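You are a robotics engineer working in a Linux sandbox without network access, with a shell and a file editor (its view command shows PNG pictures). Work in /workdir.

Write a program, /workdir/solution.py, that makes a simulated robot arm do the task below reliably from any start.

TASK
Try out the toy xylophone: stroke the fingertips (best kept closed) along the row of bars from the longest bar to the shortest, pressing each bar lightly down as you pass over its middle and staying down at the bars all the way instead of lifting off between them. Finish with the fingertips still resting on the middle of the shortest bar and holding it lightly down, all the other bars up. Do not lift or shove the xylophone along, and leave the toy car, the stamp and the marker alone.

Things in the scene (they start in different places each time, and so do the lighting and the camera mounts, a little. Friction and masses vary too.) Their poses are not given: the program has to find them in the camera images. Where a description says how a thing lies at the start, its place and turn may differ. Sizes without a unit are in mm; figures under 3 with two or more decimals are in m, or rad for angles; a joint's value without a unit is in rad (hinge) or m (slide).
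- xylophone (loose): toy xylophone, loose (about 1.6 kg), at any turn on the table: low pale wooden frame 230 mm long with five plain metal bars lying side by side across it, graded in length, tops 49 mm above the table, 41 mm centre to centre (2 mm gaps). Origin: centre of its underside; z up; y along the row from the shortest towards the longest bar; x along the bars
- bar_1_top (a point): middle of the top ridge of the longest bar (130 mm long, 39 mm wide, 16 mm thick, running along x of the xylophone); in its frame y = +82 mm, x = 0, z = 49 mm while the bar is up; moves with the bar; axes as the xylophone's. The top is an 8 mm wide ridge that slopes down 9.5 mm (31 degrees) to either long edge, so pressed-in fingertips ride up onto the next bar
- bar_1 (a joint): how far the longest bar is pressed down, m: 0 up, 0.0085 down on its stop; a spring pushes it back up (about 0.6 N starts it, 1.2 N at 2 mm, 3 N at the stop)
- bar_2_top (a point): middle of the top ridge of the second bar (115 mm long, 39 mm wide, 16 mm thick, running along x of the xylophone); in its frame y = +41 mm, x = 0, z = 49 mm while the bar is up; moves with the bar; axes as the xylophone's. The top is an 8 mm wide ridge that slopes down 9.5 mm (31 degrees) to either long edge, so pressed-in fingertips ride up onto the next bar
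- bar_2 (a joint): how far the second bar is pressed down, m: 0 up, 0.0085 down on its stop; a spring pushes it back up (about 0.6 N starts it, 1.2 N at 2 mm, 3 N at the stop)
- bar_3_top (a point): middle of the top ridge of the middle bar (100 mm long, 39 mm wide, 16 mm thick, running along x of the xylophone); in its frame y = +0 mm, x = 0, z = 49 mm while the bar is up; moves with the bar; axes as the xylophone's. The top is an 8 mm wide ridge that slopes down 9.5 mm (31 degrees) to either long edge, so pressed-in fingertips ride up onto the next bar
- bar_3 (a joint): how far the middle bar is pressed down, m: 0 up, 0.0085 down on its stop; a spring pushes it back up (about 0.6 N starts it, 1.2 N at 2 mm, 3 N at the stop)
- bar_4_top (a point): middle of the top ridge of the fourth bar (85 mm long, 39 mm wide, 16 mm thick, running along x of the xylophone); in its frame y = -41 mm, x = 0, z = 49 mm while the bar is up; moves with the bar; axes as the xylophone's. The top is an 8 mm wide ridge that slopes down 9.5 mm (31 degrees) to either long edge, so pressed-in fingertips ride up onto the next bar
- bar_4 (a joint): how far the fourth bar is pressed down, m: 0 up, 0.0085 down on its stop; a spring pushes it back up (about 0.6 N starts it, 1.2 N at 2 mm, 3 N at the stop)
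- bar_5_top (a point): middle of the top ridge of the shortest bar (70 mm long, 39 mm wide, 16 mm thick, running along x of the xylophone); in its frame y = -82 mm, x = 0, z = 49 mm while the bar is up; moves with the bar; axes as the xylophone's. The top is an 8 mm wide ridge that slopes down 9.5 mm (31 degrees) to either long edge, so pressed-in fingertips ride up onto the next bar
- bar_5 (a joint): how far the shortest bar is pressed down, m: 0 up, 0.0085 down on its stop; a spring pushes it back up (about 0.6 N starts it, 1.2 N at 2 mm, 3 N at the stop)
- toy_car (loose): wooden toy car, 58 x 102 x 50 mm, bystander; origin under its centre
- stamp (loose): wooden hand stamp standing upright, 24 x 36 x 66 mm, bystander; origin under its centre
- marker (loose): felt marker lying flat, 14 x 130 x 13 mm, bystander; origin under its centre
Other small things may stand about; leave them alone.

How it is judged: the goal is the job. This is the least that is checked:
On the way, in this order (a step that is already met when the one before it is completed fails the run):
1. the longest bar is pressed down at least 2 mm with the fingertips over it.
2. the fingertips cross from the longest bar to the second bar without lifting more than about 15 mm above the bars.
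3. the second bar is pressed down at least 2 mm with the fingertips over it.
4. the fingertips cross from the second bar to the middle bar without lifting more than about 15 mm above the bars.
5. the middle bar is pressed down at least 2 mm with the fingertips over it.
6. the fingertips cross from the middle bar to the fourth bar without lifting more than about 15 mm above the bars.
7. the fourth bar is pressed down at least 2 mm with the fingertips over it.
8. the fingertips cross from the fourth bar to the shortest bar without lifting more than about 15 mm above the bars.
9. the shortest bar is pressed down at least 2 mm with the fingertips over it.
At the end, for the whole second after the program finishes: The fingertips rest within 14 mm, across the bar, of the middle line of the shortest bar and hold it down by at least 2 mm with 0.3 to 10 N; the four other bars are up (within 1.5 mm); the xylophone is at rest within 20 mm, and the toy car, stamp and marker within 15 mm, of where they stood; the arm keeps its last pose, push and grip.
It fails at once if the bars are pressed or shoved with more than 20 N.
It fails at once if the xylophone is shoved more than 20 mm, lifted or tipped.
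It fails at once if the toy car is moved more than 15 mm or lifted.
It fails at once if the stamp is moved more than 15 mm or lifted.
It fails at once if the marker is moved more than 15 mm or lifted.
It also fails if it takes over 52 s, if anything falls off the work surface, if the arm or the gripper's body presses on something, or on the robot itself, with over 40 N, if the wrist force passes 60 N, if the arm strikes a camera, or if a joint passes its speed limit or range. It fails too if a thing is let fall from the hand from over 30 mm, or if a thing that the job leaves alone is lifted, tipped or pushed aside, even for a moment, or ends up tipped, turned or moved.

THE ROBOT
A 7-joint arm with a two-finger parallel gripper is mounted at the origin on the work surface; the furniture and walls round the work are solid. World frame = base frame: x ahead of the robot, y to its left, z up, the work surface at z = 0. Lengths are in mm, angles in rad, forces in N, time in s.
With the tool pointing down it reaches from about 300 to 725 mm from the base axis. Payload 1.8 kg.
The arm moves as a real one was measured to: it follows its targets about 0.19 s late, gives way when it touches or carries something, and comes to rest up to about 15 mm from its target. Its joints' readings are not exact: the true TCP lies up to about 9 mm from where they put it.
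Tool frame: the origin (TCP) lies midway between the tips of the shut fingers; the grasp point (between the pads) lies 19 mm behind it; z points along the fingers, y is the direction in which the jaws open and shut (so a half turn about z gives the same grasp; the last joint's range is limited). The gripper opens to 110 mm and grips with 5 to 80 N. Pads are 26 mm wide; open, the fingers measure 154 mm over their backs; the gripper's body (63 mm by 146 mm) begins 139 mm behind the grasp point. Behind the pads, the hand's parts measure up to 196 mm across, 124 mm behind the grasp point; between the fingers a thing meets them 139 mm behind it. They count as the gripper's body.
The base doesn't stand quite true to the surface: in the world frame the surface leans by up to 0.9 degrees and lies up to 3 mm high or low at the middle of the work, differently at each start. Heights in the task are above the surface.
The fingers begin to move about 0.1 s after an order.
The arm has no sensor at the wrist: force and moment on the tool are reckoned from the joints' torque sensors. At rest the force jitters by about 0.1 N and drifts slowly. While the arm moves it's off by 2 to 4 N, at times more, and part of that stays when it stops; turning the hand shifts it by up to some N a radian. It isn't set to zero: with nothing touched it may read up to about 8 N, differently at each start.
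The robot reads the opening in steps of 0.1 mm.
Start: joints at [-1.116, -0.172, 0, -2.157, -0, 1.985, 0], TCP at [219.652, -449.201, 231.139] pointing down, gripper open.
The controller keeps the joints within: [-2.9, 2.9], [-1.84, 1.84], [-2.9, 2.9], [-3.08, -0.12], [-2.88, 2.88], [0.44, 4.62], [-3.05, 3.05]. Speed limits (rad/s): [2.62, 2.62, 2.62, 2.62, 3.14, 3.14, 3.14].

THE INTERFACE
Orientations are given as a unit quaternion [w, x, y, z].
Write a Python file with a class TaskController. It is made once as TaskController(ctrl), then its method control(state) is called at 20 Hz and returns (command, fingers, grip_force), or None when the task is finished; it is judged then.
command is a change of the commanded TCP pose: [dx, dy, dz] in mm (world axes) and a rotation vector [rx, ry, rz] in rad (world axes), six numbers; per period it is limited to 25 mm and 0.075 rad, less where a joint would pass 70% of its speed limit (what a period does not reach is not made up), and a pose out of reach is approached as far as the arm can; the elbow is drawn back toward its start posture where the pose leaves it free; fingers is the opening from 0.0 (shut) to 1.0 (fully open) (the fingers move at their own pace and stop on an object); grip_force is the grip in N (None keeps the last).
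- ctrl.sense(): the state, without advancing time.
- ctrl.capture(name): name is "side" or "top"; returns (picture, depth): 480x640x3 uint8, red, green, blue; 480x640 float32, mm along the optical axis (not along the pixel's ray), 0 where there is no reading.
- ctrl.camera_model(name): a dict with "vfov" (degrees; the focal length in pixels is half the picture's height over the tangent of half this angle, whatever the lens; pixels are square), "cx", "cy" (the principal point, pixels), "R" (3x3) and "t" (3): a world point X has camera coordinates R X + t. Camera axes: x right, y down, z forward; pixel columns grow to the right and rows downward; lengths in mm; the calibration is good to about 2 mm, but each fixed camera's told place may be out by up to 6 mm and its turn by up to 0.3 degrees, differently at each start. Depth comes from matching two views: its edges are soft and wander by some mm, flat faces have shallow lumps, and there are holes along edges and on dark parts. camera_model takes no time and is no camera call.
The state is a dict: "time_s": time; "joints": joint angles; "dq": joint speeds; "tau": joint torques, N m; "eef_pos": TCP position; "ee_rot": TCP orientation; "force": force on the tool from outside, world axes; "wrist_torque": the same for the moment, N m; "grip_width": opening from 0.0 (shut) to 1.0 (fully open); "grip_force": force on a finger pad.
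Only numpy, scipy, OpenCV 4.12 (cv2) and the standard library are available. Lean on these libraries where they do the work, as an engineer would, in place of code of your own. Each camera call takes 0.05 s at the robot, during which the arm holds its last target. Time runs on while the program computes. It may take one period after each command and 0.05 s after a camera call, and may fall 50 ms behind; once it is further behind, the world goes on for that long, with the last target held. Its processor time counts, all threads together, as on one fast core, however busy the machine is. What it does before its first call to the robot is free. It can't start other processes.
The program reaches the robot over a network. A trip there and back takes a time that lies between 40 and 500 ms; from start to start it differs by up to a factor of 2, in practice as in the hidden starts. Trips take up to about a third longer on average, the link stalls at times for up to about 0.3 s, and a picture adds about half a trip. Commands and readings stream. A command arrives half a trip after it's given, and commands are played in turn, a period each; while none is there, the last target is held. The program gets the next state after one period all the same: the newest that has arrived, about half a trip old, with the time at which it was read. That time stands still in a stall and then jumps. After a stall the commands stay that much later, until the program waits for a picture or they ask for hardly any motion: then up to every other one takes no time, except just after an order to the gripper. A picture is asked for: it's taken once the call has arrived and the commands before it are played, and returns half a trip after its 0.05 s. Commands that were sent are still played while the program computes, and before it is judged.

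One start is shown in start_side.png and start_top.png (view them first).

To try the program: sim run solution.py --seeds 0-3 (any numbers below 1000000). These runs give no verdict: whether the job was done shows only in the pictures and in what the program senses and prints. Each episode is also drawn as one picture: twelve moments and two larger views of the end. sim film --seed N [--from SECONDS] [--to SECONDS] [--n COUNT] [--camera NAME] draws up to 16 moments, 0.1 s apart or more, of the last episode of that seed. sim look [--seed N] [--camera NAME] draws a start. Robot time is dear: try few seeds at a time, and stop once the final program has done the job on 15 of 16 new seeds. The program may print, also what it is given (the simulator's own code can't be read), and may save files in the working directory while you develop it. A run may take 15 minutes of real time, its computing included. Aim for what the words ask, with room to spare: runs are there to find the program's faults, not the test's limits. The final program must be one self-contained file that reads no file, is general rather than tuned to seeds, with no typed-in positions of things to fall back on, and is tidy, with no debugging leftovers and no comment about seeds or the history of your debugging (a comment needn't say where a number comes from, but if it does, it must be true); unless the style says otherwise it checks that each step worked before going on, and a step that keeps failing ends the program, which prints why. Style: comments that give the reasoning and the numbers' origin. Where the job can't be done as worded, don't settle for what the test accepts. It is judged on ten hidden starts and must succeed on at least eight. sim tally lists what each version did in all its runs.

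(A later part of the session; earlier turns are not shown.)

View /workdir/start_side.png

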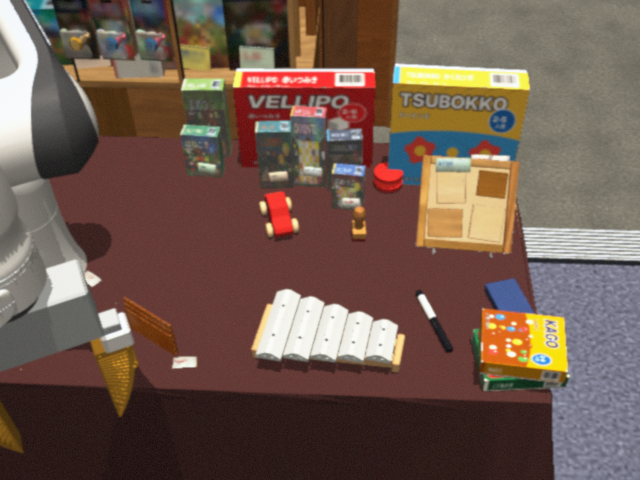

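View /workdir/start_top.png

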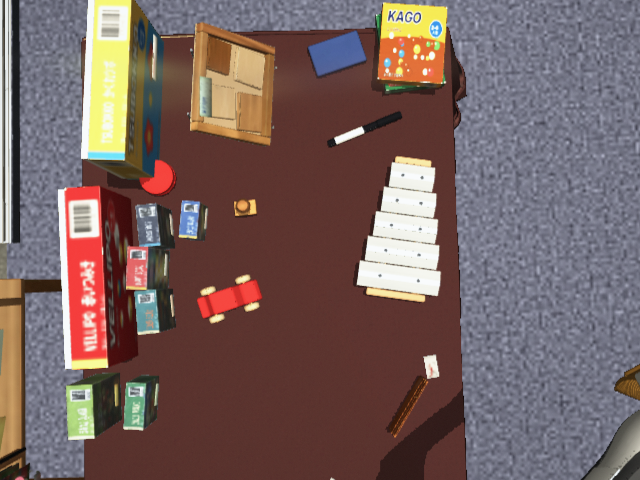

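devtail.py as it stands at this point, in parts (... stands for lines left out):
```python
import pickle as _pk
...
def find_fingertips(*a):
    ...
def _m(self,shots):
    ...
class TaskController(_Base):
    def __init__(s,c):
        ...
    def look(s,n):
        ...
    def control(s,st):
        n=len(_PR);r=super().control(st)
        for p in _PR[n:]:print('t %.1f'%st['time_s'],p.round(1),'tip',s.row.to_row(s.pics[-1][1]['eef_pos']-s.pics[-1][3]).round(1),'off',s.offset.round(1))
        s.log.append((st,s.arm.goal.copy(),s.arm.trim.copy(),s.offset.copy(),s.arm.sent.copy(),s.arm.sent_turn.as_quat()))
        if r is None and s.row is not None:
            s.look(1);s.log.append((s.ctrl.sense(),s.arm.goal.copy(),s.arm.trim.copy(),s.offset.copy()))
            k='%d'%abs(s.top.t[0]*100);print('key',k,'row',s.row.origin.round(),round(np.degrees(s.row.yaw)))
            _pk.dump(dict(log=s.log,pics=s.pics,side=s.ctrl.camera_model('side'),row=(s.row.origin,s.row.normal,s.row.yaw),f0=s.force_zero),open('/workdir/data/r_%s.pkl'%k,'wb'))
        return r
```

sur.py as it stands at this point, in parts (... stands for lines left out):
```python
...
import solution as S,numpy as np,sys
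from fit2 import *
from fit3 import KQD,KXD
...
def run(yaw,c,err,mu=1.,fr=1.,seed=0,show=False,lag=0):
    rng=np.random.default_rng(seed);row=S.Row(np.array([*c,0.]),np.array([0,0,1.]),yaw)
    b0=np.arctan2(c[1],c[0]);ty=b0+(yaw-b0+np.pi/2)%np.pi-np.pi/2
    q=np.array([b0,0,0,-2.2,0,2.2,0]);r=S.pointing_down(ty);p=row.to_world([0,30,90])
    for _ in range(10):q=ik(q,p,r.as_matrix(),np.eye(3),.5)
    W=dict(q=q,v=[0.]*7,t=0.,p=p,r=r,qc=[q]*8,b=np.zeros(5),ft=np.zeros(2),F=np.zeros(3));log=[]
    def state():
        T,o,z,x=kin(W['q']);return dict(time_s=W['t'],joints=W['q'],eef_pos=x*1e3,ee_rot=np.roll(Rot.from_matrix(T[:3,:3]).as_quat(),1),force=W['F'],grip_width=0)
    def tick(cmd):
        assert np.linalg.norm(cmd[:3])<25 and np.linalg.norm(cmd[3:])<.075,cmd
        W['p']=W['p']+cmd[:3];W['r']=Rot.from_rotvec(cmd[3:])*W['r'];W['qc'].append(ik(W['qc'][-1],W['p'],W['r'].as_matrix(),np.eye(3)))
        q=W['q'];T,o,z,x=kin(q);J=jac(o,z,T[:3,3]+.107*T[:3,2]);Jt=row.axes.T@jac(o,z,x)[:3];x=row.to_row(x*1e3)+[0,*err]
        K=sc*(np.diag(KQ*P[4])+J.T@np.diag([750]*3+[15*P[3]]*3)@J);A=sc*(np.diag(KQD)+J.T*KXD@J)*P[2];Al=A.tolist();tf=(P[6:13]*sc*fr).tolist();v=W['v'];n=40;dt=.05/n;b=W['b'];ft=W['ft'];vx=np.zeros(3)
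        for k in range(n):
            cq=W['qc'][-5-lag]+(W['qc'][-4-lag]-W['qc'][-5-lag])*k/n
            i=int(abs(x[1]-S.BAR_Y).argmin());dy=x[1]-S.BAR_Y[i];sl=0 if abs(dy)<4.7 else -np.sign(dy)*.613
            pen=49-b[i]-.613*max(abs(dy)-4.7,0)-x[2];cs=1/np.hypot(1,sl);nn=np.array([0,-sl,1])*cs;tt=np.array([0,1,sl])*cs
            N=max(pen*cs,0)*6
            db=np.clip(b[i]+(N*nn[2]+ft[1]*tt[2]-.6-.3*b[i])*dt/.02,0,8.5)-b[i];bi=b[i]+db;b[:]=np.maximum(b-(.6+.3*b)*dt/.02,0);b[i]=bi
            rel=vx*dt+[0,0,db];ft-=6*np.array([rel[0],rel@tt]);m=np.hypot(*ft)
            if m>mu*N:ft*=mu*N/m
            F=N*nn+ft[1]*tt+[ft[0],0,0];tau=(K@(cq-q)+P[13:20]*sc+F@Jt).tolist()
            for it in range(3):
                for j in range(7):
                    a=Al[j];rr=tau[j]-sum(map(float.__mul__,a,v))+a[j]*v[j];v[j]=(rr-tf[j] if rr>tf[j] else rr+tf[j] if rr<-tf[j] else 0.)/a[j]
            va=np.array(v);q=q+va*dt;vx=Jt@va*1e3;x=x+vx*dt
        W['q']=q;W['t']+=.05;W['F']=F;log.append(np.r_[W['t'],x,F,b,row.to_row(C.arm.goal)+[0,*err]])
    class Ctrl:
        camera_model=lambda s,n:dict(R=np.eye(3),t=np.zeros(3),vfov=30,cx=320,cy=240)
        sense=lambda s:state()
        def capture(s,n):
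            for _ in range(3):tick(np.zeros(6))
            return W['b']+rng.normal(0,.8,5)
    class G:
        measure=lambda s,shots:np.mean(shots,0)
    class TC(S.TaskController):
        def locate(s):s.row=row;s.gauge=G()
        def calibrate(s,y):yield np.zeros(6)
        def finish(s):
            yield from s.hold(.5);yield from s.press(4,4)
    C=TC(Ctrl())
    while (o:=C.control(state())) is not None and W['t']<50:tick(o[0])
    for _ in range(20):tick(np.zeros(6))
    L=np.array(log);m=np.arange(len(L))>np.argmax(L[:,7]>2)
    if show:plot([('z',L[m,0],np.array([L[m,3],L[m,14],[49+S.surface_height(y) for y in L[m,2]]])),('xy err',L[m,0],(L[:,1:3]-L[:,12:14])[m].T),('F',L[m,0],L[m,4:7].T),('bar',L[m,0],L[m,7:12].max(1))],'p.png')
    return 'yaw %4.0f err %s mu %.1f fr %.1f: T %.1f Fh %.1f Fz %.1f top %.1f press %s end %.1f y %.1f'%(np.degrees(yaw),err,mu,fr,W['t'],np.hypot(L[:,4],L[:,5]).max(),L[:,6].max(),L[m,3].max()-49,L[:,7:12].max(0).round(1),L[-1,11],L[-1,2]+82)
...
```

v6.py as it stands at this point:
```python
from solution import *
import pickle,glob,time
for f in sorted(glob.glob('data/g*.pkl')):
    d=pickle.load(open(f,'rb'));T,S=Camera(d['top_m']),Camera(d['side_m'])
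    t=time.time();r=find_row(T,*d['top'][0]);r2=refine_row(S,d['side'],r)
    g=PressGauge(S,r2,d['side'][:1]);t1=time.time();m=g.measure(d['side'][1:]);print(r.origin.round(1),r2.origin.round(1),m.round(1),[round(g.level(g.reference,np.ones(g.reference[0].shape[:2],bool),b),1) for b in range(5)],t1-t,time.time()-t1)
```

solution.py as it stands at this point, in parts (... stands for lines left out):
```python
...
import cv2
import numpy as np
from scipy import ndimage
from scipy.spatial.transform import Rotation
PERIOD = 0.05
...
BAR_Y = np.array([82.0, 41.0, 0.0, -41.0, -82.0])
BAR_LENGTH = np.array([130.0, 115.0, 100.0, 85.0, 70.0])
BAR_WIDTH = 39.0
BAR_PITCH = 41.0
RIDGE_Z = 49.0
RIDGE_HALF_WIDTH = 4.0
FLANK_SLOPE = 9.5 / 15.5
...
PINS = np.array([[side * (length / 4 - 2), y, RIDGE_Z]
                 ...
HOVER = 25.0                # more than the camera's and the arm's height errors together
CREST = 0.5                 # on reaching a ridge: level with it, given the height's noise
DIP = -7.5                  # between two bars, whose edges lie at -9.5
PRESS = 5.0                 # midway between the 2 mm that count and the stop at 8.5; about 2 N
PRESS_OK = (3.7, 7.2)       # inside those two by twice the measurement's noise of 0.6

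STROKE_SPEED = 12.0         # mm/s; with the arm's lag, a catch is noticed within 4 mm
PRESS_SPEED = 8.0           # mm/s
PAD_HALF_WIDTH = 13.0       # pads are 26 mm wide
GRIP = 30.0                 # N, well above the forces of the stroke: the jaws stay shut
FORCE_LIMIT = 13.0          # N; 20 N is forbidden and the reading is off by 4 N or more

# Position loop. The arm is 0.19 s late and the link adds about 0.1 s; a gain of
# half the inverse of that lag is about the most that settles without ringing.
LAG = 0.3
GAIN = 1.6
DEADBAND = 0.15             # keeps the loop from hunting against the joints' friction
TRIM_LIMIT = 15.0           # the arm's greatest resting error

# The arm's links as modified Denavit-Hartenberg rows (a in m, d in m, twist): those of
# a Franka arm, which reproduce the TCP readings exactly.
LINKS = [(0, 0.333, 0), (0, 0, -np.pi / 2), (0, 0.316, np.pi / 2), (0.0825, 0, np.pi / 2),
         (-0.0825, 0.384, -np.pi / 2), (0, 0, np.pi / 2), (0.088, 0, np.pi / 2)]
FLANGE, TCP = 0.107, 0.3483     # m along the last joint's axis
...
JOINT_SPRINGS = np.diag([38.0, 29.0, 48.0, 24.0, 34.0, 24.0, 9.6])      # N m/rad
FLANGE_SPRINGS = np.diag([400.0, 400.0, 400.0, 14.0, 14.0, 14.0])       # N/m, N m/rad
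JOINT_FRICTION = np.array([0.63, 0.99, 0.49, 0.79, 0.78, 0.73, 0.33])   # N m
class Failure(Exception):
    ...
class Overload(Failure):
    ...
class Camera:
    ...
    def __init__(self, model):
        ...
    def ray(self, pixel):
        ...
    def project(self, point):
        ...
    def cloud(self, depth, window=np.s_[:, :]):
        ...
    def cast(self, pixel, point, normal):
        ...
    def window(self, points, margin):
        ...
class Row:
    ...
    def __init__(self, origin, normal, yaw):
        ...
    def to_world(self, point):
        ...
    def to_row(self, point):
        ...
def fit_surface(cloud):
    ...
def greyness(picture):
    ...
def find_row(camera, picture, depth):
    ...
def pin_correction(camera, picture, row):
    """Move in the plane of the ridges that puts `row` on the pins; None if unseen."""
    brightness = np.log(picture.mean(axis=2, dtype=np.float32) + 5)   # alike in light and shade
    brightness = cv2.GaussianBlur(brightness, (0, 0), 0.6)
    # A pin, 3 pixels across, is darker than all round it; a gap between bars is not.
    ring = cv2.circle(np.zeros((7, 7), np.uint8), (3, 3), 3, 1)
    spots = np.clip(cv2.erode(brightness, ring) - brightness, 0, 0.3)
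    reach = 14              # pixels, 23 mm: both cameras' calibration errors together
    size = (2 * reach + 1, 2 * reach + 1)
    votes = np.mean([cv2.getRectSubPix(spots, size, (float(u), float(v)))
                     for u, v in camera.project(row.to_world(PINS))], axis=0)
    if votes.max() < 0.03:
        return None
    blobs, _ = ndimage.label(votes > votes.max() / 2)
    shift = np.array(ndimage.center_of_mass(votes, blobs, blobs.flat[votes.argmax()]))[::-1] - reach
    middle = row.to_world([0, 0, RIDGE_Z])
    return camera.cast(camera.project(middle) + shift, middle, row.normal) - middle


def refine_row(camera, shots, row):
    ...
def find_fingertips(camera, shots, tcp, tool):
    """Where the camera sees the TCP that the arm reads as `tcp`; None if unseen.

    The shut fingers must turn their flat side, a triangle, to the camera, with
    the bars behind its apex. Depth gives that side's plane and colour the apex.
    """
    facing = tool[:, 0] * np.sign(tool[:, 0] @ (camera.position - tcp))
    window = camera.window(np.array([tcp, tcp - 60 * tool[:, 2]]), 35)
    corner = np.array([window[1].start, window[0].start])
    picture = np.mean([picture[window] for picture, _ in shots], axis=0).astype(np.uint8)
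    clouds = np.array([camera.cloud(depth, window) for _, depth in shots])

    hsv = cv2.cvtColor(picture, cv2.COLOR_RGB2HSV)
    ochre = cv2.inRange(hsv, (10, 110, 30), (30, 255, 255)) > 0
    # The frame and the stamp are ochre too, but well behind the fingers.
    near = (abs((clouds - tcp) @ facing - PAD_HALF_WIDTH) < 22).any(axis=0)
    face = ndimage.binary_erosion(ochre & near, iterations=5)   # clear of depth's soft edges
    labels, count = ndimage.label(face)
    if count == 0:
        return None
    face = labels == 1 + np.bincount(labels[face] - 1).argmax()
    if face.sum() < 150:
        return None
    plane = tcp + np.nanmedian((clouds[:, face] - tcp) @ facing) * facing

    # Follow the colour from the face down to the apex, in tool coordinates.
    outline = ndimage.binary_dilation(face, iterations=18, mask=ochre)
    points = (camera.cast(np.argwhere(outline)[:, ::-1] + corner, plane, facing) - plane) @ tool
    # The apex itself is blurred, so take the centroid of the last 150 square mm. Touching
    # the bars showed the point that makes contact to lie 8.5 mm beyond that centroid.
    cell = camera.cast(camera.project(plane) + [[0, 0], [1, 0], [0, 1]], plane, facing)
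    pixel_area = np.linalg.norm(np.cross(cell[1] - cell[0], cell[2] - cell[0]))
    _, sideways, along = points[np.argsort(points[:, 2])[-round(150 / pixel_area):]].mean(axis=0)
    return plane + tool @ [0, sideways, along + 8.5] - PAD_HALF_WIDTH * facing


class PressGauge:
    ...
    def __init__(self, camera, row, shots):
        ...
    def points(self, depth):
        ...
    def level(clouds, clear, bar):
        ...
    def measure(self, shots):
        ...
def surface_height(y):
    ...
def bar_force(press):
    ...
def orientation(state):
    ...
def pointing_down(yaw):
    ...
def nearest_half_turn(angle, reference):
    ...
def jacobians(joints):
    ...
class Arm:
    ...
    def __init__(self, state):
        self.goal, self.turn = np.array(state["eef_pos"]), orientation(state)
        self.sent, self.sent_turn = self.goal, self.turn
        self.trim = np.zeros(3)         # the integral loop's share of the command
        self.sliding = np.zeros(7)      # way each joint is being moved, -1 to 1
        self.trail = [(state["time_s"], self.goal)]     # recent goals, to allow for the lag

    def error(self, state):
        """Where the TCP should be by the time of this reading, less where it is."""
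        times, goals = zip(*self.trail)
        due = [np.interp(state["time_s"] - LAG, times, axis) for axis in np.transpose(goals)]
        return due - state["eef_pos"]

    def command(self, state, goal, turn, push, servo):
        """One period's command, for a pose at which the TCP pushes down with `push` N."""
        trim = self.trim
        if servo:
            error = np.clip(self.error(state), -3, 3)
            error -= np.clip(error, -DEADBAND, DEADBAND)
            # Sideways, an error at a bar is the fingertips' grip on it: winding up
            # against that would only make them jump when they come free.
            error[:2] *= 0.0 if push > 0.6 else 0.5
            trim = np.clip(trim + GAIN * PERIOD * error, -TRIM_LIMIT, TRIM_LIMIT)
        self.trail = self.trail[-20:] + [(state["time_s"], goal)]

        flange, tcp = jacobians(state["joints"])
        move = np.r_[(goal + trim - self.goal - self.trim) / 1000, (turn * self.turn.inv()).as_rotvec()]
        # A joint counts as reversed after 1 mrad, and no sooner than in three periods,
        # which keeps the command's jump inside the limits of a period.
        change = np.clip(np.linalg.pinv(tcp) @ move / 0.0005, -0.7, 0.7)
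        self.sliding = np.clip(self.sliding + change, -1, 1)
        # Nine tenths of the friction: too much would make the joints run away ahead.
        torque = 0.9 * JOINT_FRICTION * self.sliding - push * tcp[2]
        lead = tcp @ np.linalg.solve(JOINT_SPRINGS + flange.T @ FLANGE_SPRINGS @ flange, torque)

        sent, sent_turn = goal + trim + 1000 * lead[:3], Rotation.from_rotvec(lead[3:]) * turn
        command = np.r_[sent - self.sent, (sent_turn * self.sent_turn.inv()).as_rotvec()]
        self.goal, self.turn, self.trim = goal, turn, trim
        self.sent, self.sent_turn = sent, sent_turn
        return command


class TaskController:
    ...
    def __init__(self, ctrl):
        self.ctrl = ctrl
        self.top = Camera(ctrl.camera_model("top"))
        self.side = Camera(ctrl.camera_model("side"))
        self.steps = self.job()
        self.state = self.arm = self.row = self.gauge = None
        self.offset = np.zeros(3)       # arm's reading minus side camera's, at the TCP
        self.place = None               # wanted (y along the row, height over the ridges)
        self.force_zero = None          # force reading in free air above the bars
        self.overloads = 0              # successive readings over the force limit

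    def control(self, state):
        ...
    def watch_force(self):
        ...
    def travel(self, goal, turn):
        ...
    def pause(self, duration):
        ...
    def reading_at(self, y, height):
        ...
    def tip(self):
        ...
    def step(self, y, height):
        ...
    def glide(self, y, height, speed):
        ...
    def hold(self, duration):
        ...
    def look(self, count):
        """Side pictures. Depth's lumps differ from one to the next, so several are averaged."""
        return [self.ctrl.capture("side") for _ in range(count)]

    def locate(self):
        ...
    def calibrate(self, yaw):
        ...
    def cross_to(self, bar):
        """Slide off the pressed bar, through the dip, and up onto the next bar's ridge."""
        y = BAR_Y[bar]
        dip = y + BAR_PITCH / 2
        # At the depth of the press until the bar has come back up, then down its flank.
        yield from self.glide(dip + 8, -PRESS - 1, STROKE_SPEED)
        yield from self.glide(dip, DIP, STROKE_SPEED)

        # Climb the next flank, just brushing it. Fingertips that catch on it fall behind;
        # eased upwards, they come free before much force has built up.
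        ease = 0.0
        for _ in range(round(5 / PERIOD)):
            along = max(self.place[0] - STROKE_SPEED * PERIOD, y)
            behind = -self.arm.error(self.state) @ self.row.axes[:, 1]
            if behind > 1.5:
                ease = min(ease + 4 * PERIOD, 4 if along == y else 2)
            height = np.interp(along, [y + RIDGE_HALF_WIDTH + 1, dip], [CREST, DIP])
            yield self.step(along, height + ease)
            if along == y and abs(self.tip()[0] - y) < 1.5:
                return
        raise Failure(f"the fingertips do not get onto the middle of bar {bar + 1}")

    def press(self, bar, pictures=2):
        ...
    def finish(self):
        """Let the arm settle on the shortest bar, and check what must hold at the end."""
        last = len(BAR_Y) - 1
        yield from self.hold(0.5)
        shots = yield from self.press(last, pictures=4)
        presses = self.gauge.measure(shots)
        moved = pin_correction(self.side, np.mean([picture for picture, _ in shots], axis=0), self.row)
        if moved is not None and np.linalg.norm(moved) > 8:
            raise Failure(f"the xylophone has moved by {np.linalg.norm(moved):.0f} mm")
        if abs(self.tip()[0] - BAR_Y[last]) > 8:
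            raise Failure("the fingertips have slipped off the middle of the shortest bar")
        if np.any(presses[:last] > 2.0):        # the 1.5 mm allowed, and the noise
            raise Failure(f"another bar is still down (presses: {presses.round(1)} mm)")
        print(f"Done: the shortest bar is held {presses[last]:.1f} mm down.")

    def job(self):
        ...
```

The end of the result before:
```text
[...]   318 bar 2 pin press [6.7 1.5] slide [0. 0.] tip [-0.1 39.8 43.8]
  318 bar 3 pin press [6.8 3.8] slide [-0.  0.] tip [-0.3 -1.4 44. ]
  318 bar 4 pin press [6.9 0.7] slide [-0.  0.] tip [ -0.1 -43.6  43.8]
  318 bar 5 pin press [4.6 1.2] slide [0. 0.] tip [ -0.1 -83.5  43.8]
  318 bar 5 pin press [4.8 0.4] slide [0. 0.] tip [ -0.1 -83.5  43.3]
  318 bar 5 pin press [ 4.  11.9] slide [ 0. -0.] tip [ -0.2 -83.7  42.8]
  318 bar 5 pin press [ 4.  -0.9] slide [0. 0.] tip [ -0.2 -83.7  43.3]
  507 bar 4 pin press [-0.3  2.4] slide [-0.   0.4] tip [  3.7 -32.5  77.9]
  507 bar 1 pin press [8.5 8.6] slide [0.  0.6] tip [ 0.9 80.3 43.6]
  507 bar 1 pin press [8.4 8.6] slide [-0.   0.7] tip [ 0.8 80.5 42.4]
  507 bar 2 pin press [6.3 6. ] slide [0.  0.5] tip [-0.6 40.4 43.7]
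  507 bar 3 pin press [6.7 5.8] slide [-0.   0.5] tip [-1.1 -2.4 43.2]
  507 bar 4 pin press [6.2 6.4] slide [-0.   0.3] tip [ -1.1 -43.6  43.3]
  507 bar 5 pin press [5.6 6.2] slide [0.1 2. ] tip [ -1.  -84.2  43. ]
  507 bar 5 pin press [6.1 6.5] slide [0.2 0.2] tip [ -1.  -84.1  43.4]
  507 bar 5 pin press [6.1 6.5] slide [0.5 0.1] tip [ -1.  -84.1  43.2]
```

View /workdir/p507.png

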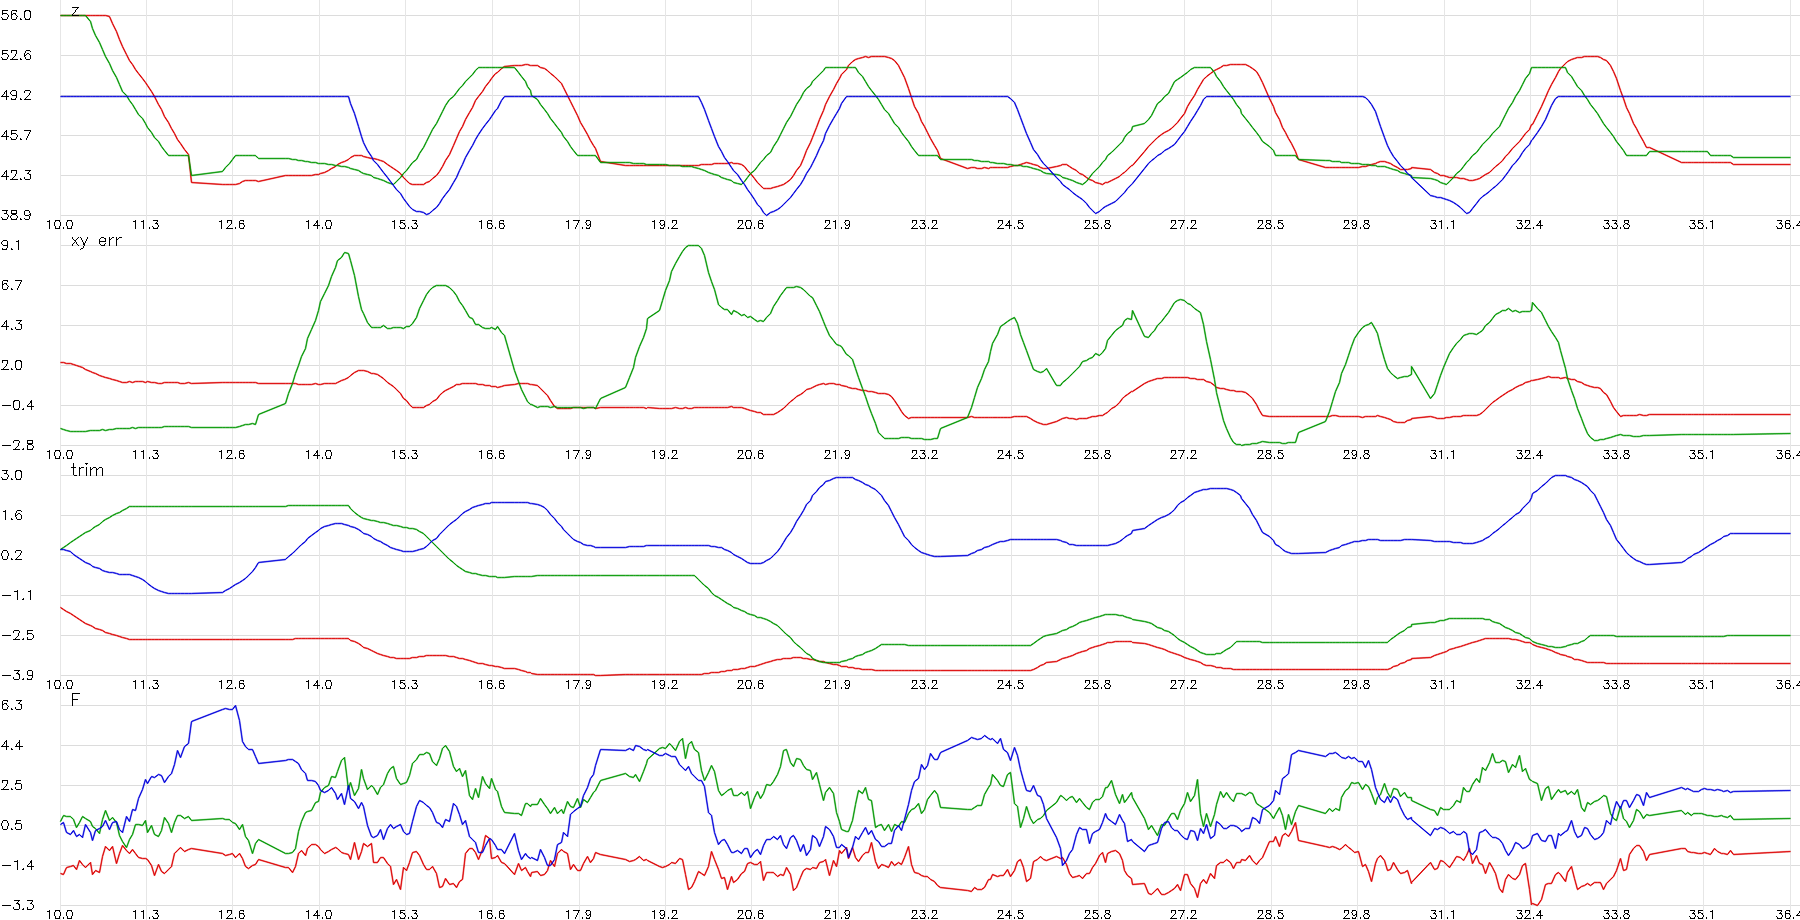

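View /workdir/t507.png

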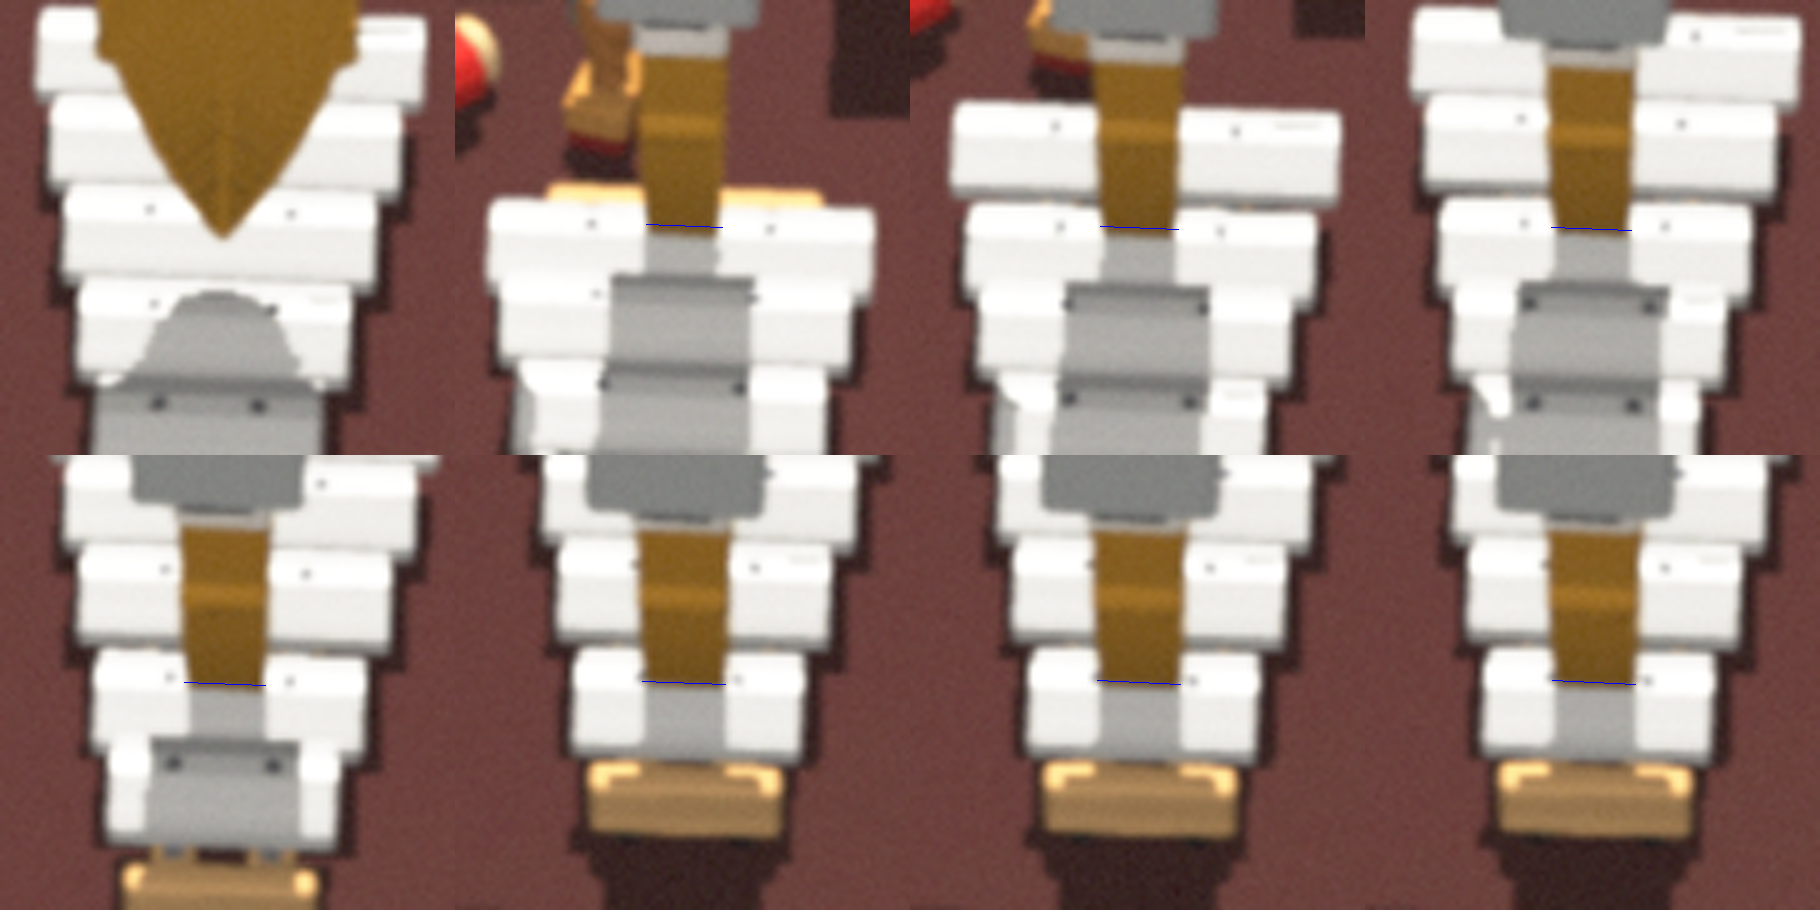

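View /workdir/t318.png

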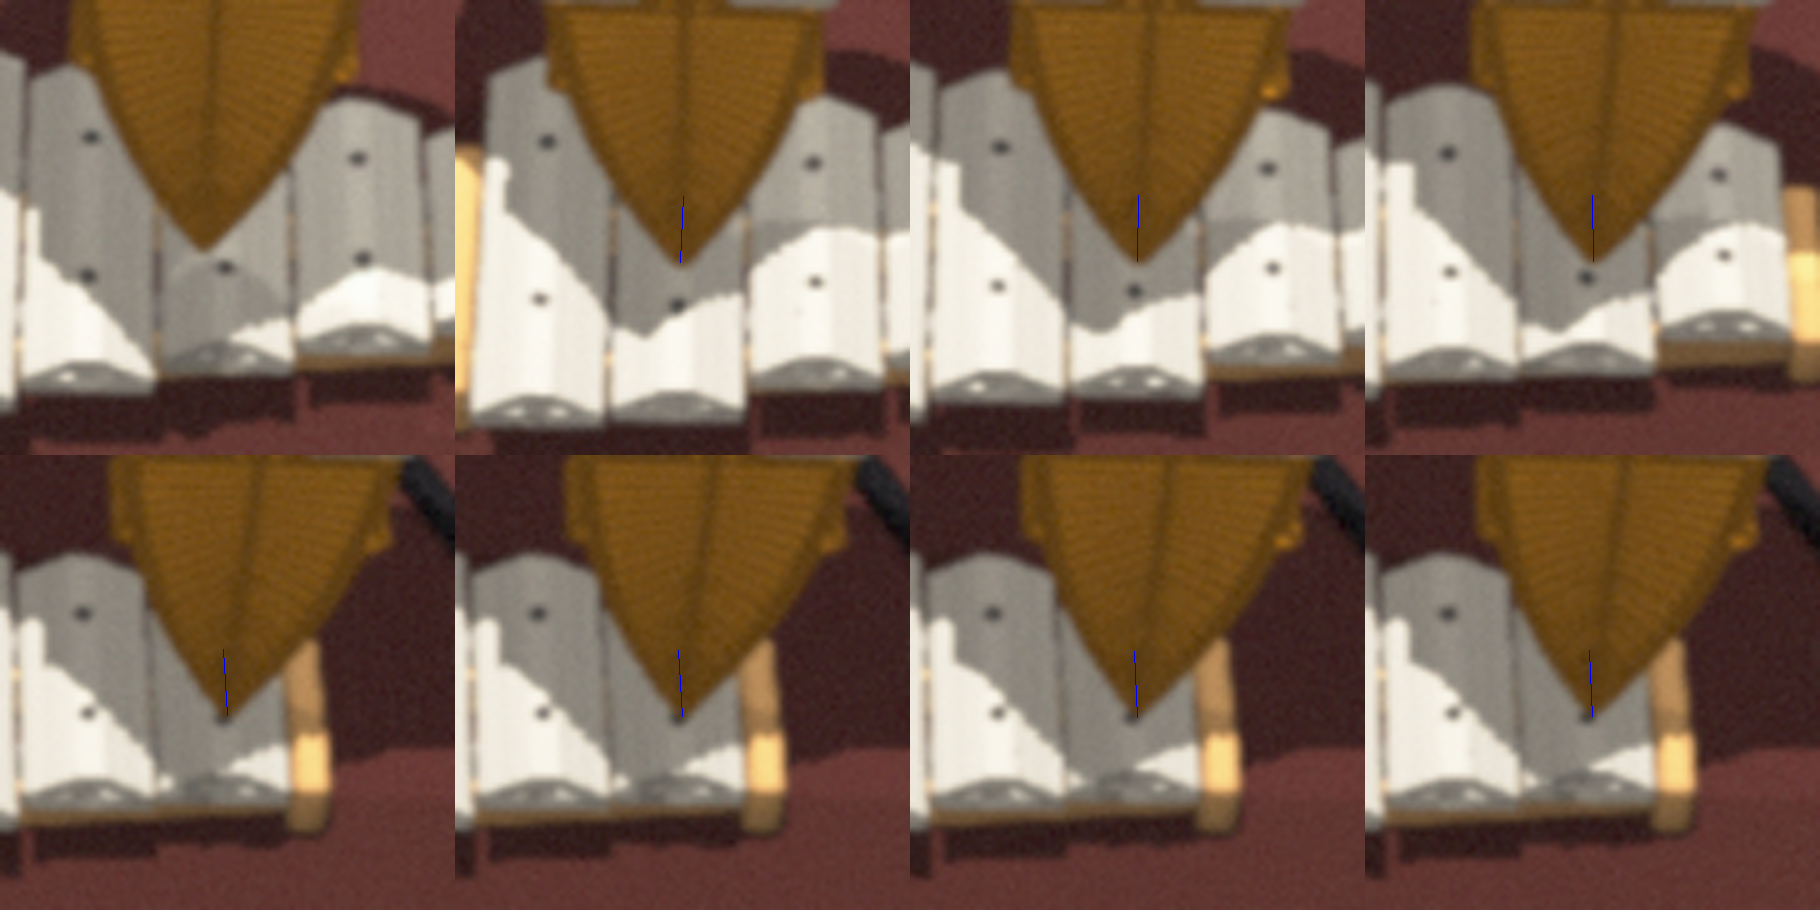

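```bash
cd /workdir; python3 - <<'E'
s=open('solution.py').read()
def rep(a,b):
    global s
    assert s.count(a)==1,a
    s=s.replace(a,b)
def between(a,b,new):
    global s
    i=s.index(a);j=s.index(b,i) if b else len(s);s=s[:i]+new+s[j:]
rep("lie 8.5 mm beyond","lie 10.5 mm beyond");rep("along + 8.5]","along + 10.5]")
between("# Position loop.","DEADBAND",'''# Position loop.
ARM_LAG = 0.19              # s; the link's round trip comes on top
GAIN_TIMES_LAG = 0.45       # an integral loop round a delay begins to ring above 0.5
''')
rep('''        self.trim = np.zeros(3)         # the integral''','''        self.lag = ARM_LAG              # s from a command to the reading that shows it
        self.trim = np.zeros(3)         # the integral''')
rep('state["time_s"] - LAG','state["time_s"] - self.lag')
rep("trim + GAIN * PERIOD * error,","trim + GAIN_TIMES_LAG / self.lag * PERIOD * error,")
rep('''            trim = np.clip(trim + GAIN_TIMES_LAG / self.lag * PERIOD * error, -TRIM_LIMIT, TRIM_LIMIT)''','''            gain = GAIN_TIMES_LAG / self.lag
            trim = np.clip(trim + gain * PERIOD * error, -TRIM_LIMIT, TRIM_LIMIT)''')
rep('''        return [self.ctrl.capture("side") for _ in range(count)]''','''        shots = []
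        for _ in range(count):
            before = self.ctrl.sense()["time_s"]
            shots.append(self.ctrl.capture("side"))
            # A picture takes 0.05 s and a trip and a half, which tells how slow the link is.
            self.trips.append(max(self.ctrl.sense()["time_s"] - before - 0.05, 0) / 1.5)
        self.arm.lag = ARM_LAG + PERIOD + np.median(self.trips)
        return shots''')
rep("        self.force_zero = None          # force","        self.trips = []                 # measured round trips of the link, s\n        self.force_zero = None          # force")
rep('''            if behind > 1.5:
''','''            tip_y, tip_height = self.tip()
            at_flank = tip_height < surface_height(tip_y) + 1.5
            if behind > (1.5 if at_flank else 4):
''')
rep("abs(self.tip()[0] - y) < 1.5:","abs(tip_y - y) < 1.5:")
open('solution.py','w').write(s)
s=open('devtail.py').read()
s=s.replace("print('key',k,","print('key',k,'lag %.2f'%s.arm.lag,")
open('devtail.py','w').write(s)
s=open('sur.py').read()
s=s.replace("for _ in range(3):tick","for _ in range(3+lag):tick").replace("s.row=row;s.gauge=G()","s.row=row;s.gauge=G();s.look(3)")
open('sur.py','w').write(s)
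E
OMP_NUM_THREADS=1 python3 sur.py | cut -c1-130
cat > v8.py <<'E'
import pickle,numpy as np,glob
exec(open('solution.py').read().replace("    if votes.max() < 0.03:","    j,i=np.unravel_index(votes.argmax(),votes.shape);w=votes.copy();w[max(j-3,0):j+4,max(i-3,0):i+4]=0;print(votes.max(),w.max())\n    if votes.max() < 0.03:"))
for f in sorted(glob.glob('data/g*.pkl')):
    d=pickle.load(open(f,'rb'));T,S=Camera(d['top_m']),Camera(d['side_m']);refine_row(S,d['side'],find_row(T,*d['top'][0]))
E
python3 v8.py
for s in 10 11 12 13 14 15 16 17; do sim look --seed $s --camera side; done; ls pics
```

```text
yaw    0 err [0, 0] mu 1.0 fr 1.0: T 27.4 Fh 2.1 Fz 2.1 top 0.7 press [5.  4.9 5.1 4.8 4.5] end 4.5 y 0.1
yaw   36 err [3, -2] mu 1.3 fr 0.9: T 28.6 Fh 3.3 Fz 2.7 top 1.3 press [6.9 6.2 6.2 6.2 5.4] end 5.4 y 2.3
yaw   66 err [-3, 2] mu 1.0 fr 1.1: T 28.7 Fh 2.6 Fz 2.6 top 1.4 press [6.5 6.  5.8 5.8 4.7] end 4.7 y -4.3
yaw   96 err [3, 2] mu 1.3 fr 1.0: T 29.6 Fh 3.2 Fz 2.5 top 1.7 press [6.  6.3 6.4 6.  4.9] end 4.9 y 3.0
yaw  126 err [-3, -2] mu 1.0 fr 0.9: T 27.4 Fh 2.9 Fz 2.7 top 1.9 press [6.9 5.9 5.9 5.4 5. ] end 5.0 y -3.9
yaw  156 err [0, 0] mu 1.3 fr 1.1: T 27.6 Fh 3.1 Fz 2.9 top 1.2 press [5.8 5.3 5.6 6.1 4.6] end 4.6 y 0.3
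yaw  186 err [3, -2] mu 1.0 fr 1.0: T 28.4 Fh 2.5 Fz 2.7 top -0.0 press [6.9 5.9 5.4 5.5 5. ] end 5.0 y 2.8
yaw  216 err [-3, 2] mu 1.3 fr 0.9: T 28.0 Fh 2.6 Fz 2.3 top -0.0 press [5.2 5.7 5.4 5.2 4.9] end 4.9 y -3.3
yaw  246 err [3, 2] mu 1.0 fr 1.1: T 28.1 Fh 1.9 Fz 2.2 top 1.3 press [5.1 5.3 5.1 5.2 4.6] end 4.6 y 2.3
yaw  276 err [-3, -2] mu 1.3 fr 1.0: T 26.3 Fh 2.7 Fz 2.6 top -0.1 press [6.7 6.  5.7 5.3 5.4] end 5.4 y -2.5
yaw  306 err [0, 0] mu 1.0 fr 0.9: T 28.4 Fh 2.3 Fz 2.4 top -0.0 press [4.9 5.5 5.8 5.3 5.4] end 5.4 y -0.2
yaw  336 err [3, -2] mu 1.3 fr 1.1: T 28.0 Fh 3.3 Fz 2.6 top 0.3 press [6.7 5.9 5.5 4.6 4.4] end 4.4 y 2.8
yaw  366 err [-3, 2] mu 1.0 fr 1.0: T 27.8 Fh 2.4 Fz 2.3 top 1.7 press [3.3 5.2 5.4 5.6 5.1] end 5.1 y -3.7
yaw  396 err [3, 2] mu 1.3 fr 0.9: T 27.5 Fh 2.9 Fz 2.3 top 1.1 press [5.  5.1 5.3 5.6 5.4] end 5.4 y 2.4
yaw  426 err [-3, -2] mu 1.0 fr 1.1: T 28.4 Fh 3.2 Fz 2.9 top 2.7 press [7.5 5.6 5.  5.8 4.5] end 4.5 y -3.2
yaw  456 err [0, 0] mu 1.3 fr 1.0: T 28.6 Fh 3.1 Fz 2.5 top 3.6 press [6.  6.1 6.1 6.  5. ] end 5.0 y -0.1
yaw  486 err [3, -2] mu 1.0 fr 0.9: T 29.0 Fh 2.7 Fz 2.7 top 1.3 press [6.9 6.4 6.  5.7 5.5] end 5.5 y 2.9
yaw  516 err [-3, 2] mu 1.3 fr 1.1: T 28.2 Fh 5.0 Fz 2.3 top 2.2 press [4.7 5.5 4.5 4.8 4.8] end 4.8 y -5.9
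yaw  546 err [3, 2] mu 1.0 fr 1.0: T 29.3 Fh 2.2 Fz 2.2 top 0.2 press [5.  5.1 5.2 5.3 5.1] end 5.1 y 2.9
yaw  576 err [-3, -2] mu 1.3 fr 0.9: T 27.1 Fh 3.1 Fz 2.6 top -0.0 press [6.6 5.9 6.1 6.  5.4] end 5.4 y -3.5
yaw  606 err [0, 0] mu 1.0 fr 1.1: T 28.8 Fh 2.1 Fz 2.5 top 0.0 press [6.4 6.3 5.5 5.9 5.2] end 5.2 y -0.2
yaw  636 err [3, -2] mu 1.3 fr 1.0: T 26.4 Fh 2.8 Fz 2.6 top 0.7 press [6.7 5.5 5.3 5.3 5.1] end 5.1 y 3.2
yaw  666 err [-3, 2] mu 1.0 fr 0.9: T 30.1 Fh 2.2 Fz 2.4 top 0.7 press [5.  5.  5.1 5.8 5.4] end 5.4 y -3.2
yaw  696 err [3, 2] mu 1.3 fr 1.1: T 30.3 Fh 3.1 Fz 2.4 top 0.5 press [5.6 5.3 5.9 5.9 5.1] end 5.1 y 2.2
yaw  726 err [-3, -2] mu 1.0 fr 1.0: T 27.1 Fh 3.1 Fz 2.6 top -0.0 press [6.6 5.9 5.2 5.7 5.6] end 5.6 y -4.4
yaw  756 err [0, 0] mu 1.3 fr 0.9: T 26.6 Fh 3.0 Fz 2.4 top 2.2 press [5.7 5.8 5.7 5.8 5.1] end 5.1 y 0.1
yaw  786 err [3, -2] mu 1.0 fr 1.1: T 30.0 Fh 2.9 Fz 2.9 top 2.0 press [7.7 7.2 7.  6.5 4.8] end 4.8 y 2.9
yaw  816 err [-3, 2] mu 1.3 fr 1.0: T 32.5 Fh 5.7 Fz 2.5 top 5.1 press [6.3 4.6 5.5 6.  4.4] end 4.4 y -11.5
yaw  846 err [3, 2] mu 1.0 fr 0.9: T 28.5 Fh 2.3 Fz 2.4 top 0.5 press [5.4 5.4 5.8 5.7 4.8] end 4.8 y 3.0
yaw  876 err [-3, -2] mu 1.3 fr 1.1: T 27.1 Fh 5.6 Fz 2.5 top 2.0 press [6.4 4.7 4.8 4.9 4.7] end 4.7 y -6.9
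yaw  906 err [0, 0] mu 1.0 fr 1.0: T 28.2 Fh 2.1 Fz 2.2 top 0.4 press [5.2 4.9 5.1 5.1 4.8] end 4.8 y -0.3
yaw  936 err [3, -2] mu 1.3 fr 0.9: T 28.0 Fh 2.8 Fz 2.6 top -0.0 press [6.5 6.3 6.2 5.4 5.1] end 5.1 y 2.8
0.11354314 0.01916821
0.13291855 0.022322837
0.123312555 0.013224587
0.05443365 0.004266959
0.13312802 0.034333777
0.08589257 0.0138044525
picture: /workdir/pics/look_1.png
picture: /workdir/pics/look_2.png
picture: /workdir/pics/look_3.png
picture: /workdir/pics/look_4.png
picture: /workdir/pics/look_5.png
picture: /workdir/pics/look_6.png
picture: /workdir/pics/look_7.png
picture: /workdir/pics/look_8.png
film_12_1.png
film_12_2.png
film_12_3.png
film_16_0.png
film_16_2.png
film_16_4.png
film_16_5.png
film_7_3.png
film_8_3.png
film_9_1.png
look_1.png
look_2.png
look_3.png
look_4.png
look_5.png
look_6.png
look_7.png
look_8.png
```

```bash
cd /workdir; python3 - <<'E'
s=open('solution.py').read()
def rep(a,b):
    global s
    assert s.count(a)==1,a
    s=s.replace(a,b)
rep('''            tip_y, tip_height = self.tip()
            at_flank = tip_height < surface_height(tip_y) + 1.5
            if behind > (1.5 if at_flank else 4):
''','''            if behind > 1.5:
''')
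rep("abs(tip_y - y) < 1.5:","abs(self.tip()[0] - y) < 1.5:")
rep('''    if votes.max() < 0.03:
        return None
    blobs, _ = ndimage.label(votes > votes.max() / 2)
    shift = np.array(ndimage.center_of_mass(votes, blobs, blobs.flat[votes.argmax()]))[::-1] - reach
''','''    # Glare can make the pins faint, so ask for a single clear peak rather than a strong one.
    peaks, count = ndimage.label(votes > votes.max() / 2)
    if count != 1 or votes.max() < 0.008:
        return None
    shift = np.array(ndimage.center_of_mass(votes, peaks))[::-1] - reach
''')
rep("votes > votes.max() / 2","votes > 0.6 * votes.max()")
rep('''        yield from self.hold(0.5)
        shots =''','''        yield from self.hold(0.5)
        if abs(self.tip()[0] - BAR_Y[last]) > RIDGE_HALF_WIDTH:
            # Off the ridge. Pressed fingertips will not slide back up, so unload them first.
            yield from self.glide(BAR_Y[last], CREST + 2, PRESS_SPEED)
            yield from self.hold(1.5)
        shots =''')
open('solution.py','w').write(s)
import cv2,numpy as np
I=[cv2.resize(cv2.imread('pics/look_%d.png'%i),(640,480))[120:420,140:600] for i in range(1,9)]
cv2.imwrite('t.png',np.vstack([np.hstack(I[:4]),np.hstack(I[4:])]))
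E
OMP_NUM_THREADS=1 python3 sur.py | cut -c1-130; python3 v6.py | cut -c1-60
```

View /workdir/t.png

```text
yaw    0 err [0, 0] mu 1.0 fr 1.0: T 27.2 Fh 2.1 Fz 2.1 top 0.7 press [5.  4.9 5.1 4.8 4.5] end 4.5 y 0.1
yaw   36 err [3, -2] mu 1.3 fr 0.9: T 28.4 Fh 3.3 Fz 2.7 top 1.1 press [6.9 6.2 6.2 6.2 5.4] end 5.4 y 2.3
yaw   66 err [-3, 2] mu 1.0 fr 1.1: T 29.0 Fh 2.6 Fz 2.6 top 2.4 press [6.5 6.  5.8 5.8 4.7] end 4.7 y -3.7
yaw   96 err [3, 2] mu 1.3 fr 1.0: T 29.4 Fh 3.2 Fz 2.5 top 1.6 press [6.  6.3 6.4 6.  4.9] end 4.9 y 3.0
yaw  126 err [-3, -2] mu 1.0 fr 0.9: T 27.3 Fh 2.7 Fz 2.7 top 1.4 press [6.9 6.  5.8 5.9 4.9] end 4.9 y -3.3
yaw  156 err [0, 0] mu 1.3 fr 1.1: T 27.4 Fh 3.1 Fz 2.4 top 1.1 press [5.8 5.3 5.6 6.1 4.6] end 4.6 y 0.3
yaw  186 err [3, -2] mu 1.0 fr 1.0: T 28.2 Fh 2.5 Fz 2.7 top -0.0 press [6.9 5.9 5.4 5.5 5. ] end 5.0 y 2.9
yaw  216 err [-3, 2] mu 1.3 fr 0.9: T 28.0 Fh 2.5 Fz 2.3 top 0.3 press [5.2 5.7 5.4 5.2 4.9] end 4.9 y -3.2
yaw  246 err [3, 2] mu 1.0 fr 1.1: T 27.9 Fh 1.9 Fz 2.2 top 1.2 press [5.1 5.3 5.1 5.1 4.6] end 4.6 y 2.4
yaw  276 err [-3, -2] mu 1.3 fr 1.0: T 26.4 Fh 2.6 Fz 2.6 top 0.5 press [6.7 5.9 5.6 5.2 5.4] end 5.4 y -3.5
yaw  306 err [0, 0] mu 1.0 fr 0.9: T 28.2 Fh 2.3 Fz 2.4 top -0.0 press [4.9 5.5 5.9 5.3 5.4] end 5.4 y -0.1
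yaw  336 err [3, -2] mu 1.3 fr 1.1: T 27.8 Fh 3.3 Fz 2.6 top 0.2 press [6.7 5.9 5.5 4.6 4.4] end 4.4 y 2.9
yaw  366 err [-3, 2] mu 1.0 fr 1.0: T 28.1 Fh 2.3 Fz 2.3 top 1.7 press [3.3 5.2 5.3 5.6 5.1] end 5.1 y -3.6
yaw  396 err [3, 2] mu 1.3 fr 0.9: T 27.3 Fh 2.9 Fz 2.3 top 0.9 press [5.  5.1 5.3 5.6 5.4] end 5.4 y 2.5
yaw  426 err [-3, -2] mu 1.0 fr 1.1: T 28.1 Fh 2.8 Fz 2.9 top 1.7 press [7.5 6.5 6.1 5.7 4.5] end 4.5 y -3.1
yaw  456 err [0, 0] mu 1.3 fr 1.0: T 28.4 Fh 3.1 Fz 2.5 top 3.6 press [6.  6.1 6.2 6.  5. ] end 5.0 y -0.1
yaw  486 err [3, -2] mu 1.0 fr 0.9: T 28.8 Fh 2.7 Fz 2.7 top 1.2 press [6.9 6.5 6.  5.7 5.5] end 5.5 y 3.0
yaw  516 err [-3, 2] mu 1.3 fr 1.1: T 28.1 Fh 3.1 Fz 2.4 top 2.1 press [4.7 5.9 5.4 5.4 4.7] end 4.7 y -3.4
yaw  546 err [3, 2] mu 1.0 fr 1.0: T 29.1 Fh 2.2 Fz 2.2 top 0.1 press [5.  5.1 5.2 5.3 5.1] end 5.1 y 3.0
yaw  576 err [-3, -2] mu 1.3 fr 0.9: T 27.4 Fh 2.9 Fz 2.6 top -0.0 press [6.6 5.9 6.1 6.1 5.4] end 5.4 y -3.3
yaw  606 err [0, 0] mu 1.0 fr 1.1: T 28.6 Fh 2.1 Fz 2.5 top 0.0 press [6.4 6.3 5.5 5.9 5.2] end 5.2 y -0.1
yaw  636 err [3, -2] mu 1.3 fr 1.0: T 26.2 Fh 2.8 Fz 2.6 top 1.0 press [6.7 5.5 5.3 5.3 5.1] end 5.1 y 3.3
yaw  666 err [-3, 2] mu 1.0 fr 0.9: T 30.0 Fh 2.2 Fz 2.4 top 0.7 press [5.  5.  5.1 5.8 5.3] end 5.3 y -3.4
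yaw  696 err [3, 2] mu 1.3 fr 1.1: T 30.1 Fh 3.1 Fz 2.4 top 0.5 press [5.6 5.3 5.9 5.9 5.1] end 5.1 y 2.3
yaw  726 err [-3, -2] mu 1.0 fr 1.0: T 27.6 Fh 2.6 Fz 2.6 top 1.5 press [6.6 6.  5.7 5.8 5.5] end 5.5 y -3.8
yaw  756 err [0, 0] mu 1.3 fr 0.9: T 26.4 Fh 3.0 Fz 2.4 top 2.0 press [5.7 5.8 5.7 5.8 5.1] end 5.1 y 0.2
yaw  786 err [3, -2] mu 1.0 fr 1.1: T 29.8 Fh 2.9 Fz 2.9 top 1.9 press [7.7 7.2 7.  6.5 4.8] end 4.8 y 2.9
yaw  816 err [-3, 2] mu 1.3 fr 1.0: T 28.3 Fh 3.2 Fz 2.5 top 1.6 press [6.3 6.  5.9 5.9 5.3] end 5.3 y -4.0
yaw  846 err [3, 2] mu 1.0 fr 0.9: T 28.3 Fh 2.3 Fz 2.4 top 0.4 press [5.4 5.4 5.8 5.7 4.8] end 4.8 y 3.0
yaw  876 err [-3, -2] mu 1.3 fr 1.1: T 26.7 Fh 3.3 Fz 2.5 top 1.7 press [6.4 5.1 5.  6.1 5.1] end 5.1 y -3.6
yaw  906 err [0, 0] mu 1.0 fr 1.0: T 28.0 Fh 2.1 Fz 2.2 top 0.4 press [5.2 4.9 5.1 5.1 4.8] end 4.8 y -0.2
yaw  936 err [3, -2] mu 1.3 fr 0.9: T 27.8 Fh 2.8 Fz 2.6 top -0.0 press [6.5 6.3 6.2 5.4 5.1] end 5.1 y 2.9
[501.2 -56.5   2.8] [506.1 -52.9  -6.6] [ 0.1  0.3  0.8 -1. 
[518.4 -61.8   5.5] [512.9 -59.6   0.6] [ 0.2 -1.6 -0.7 -1.3
[592.8 -89.2  -3.1] [600.7 -97.3  -6.8] [ 1.3 -0.3 -0.7 -1.6
[540.3 -51.    1.2] [539.6 -47.6   1.2] [ 0.5 -0.5  0.4 -0.4
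[ 4.733e+02 -8.680e+01 -2.000e-01] [475.4 -93.    5.2] [-0.9
[ 570.  -170.8  -11.6] [ 568.2 -172.8    2.4] [-1.5 -1.6  0.
```

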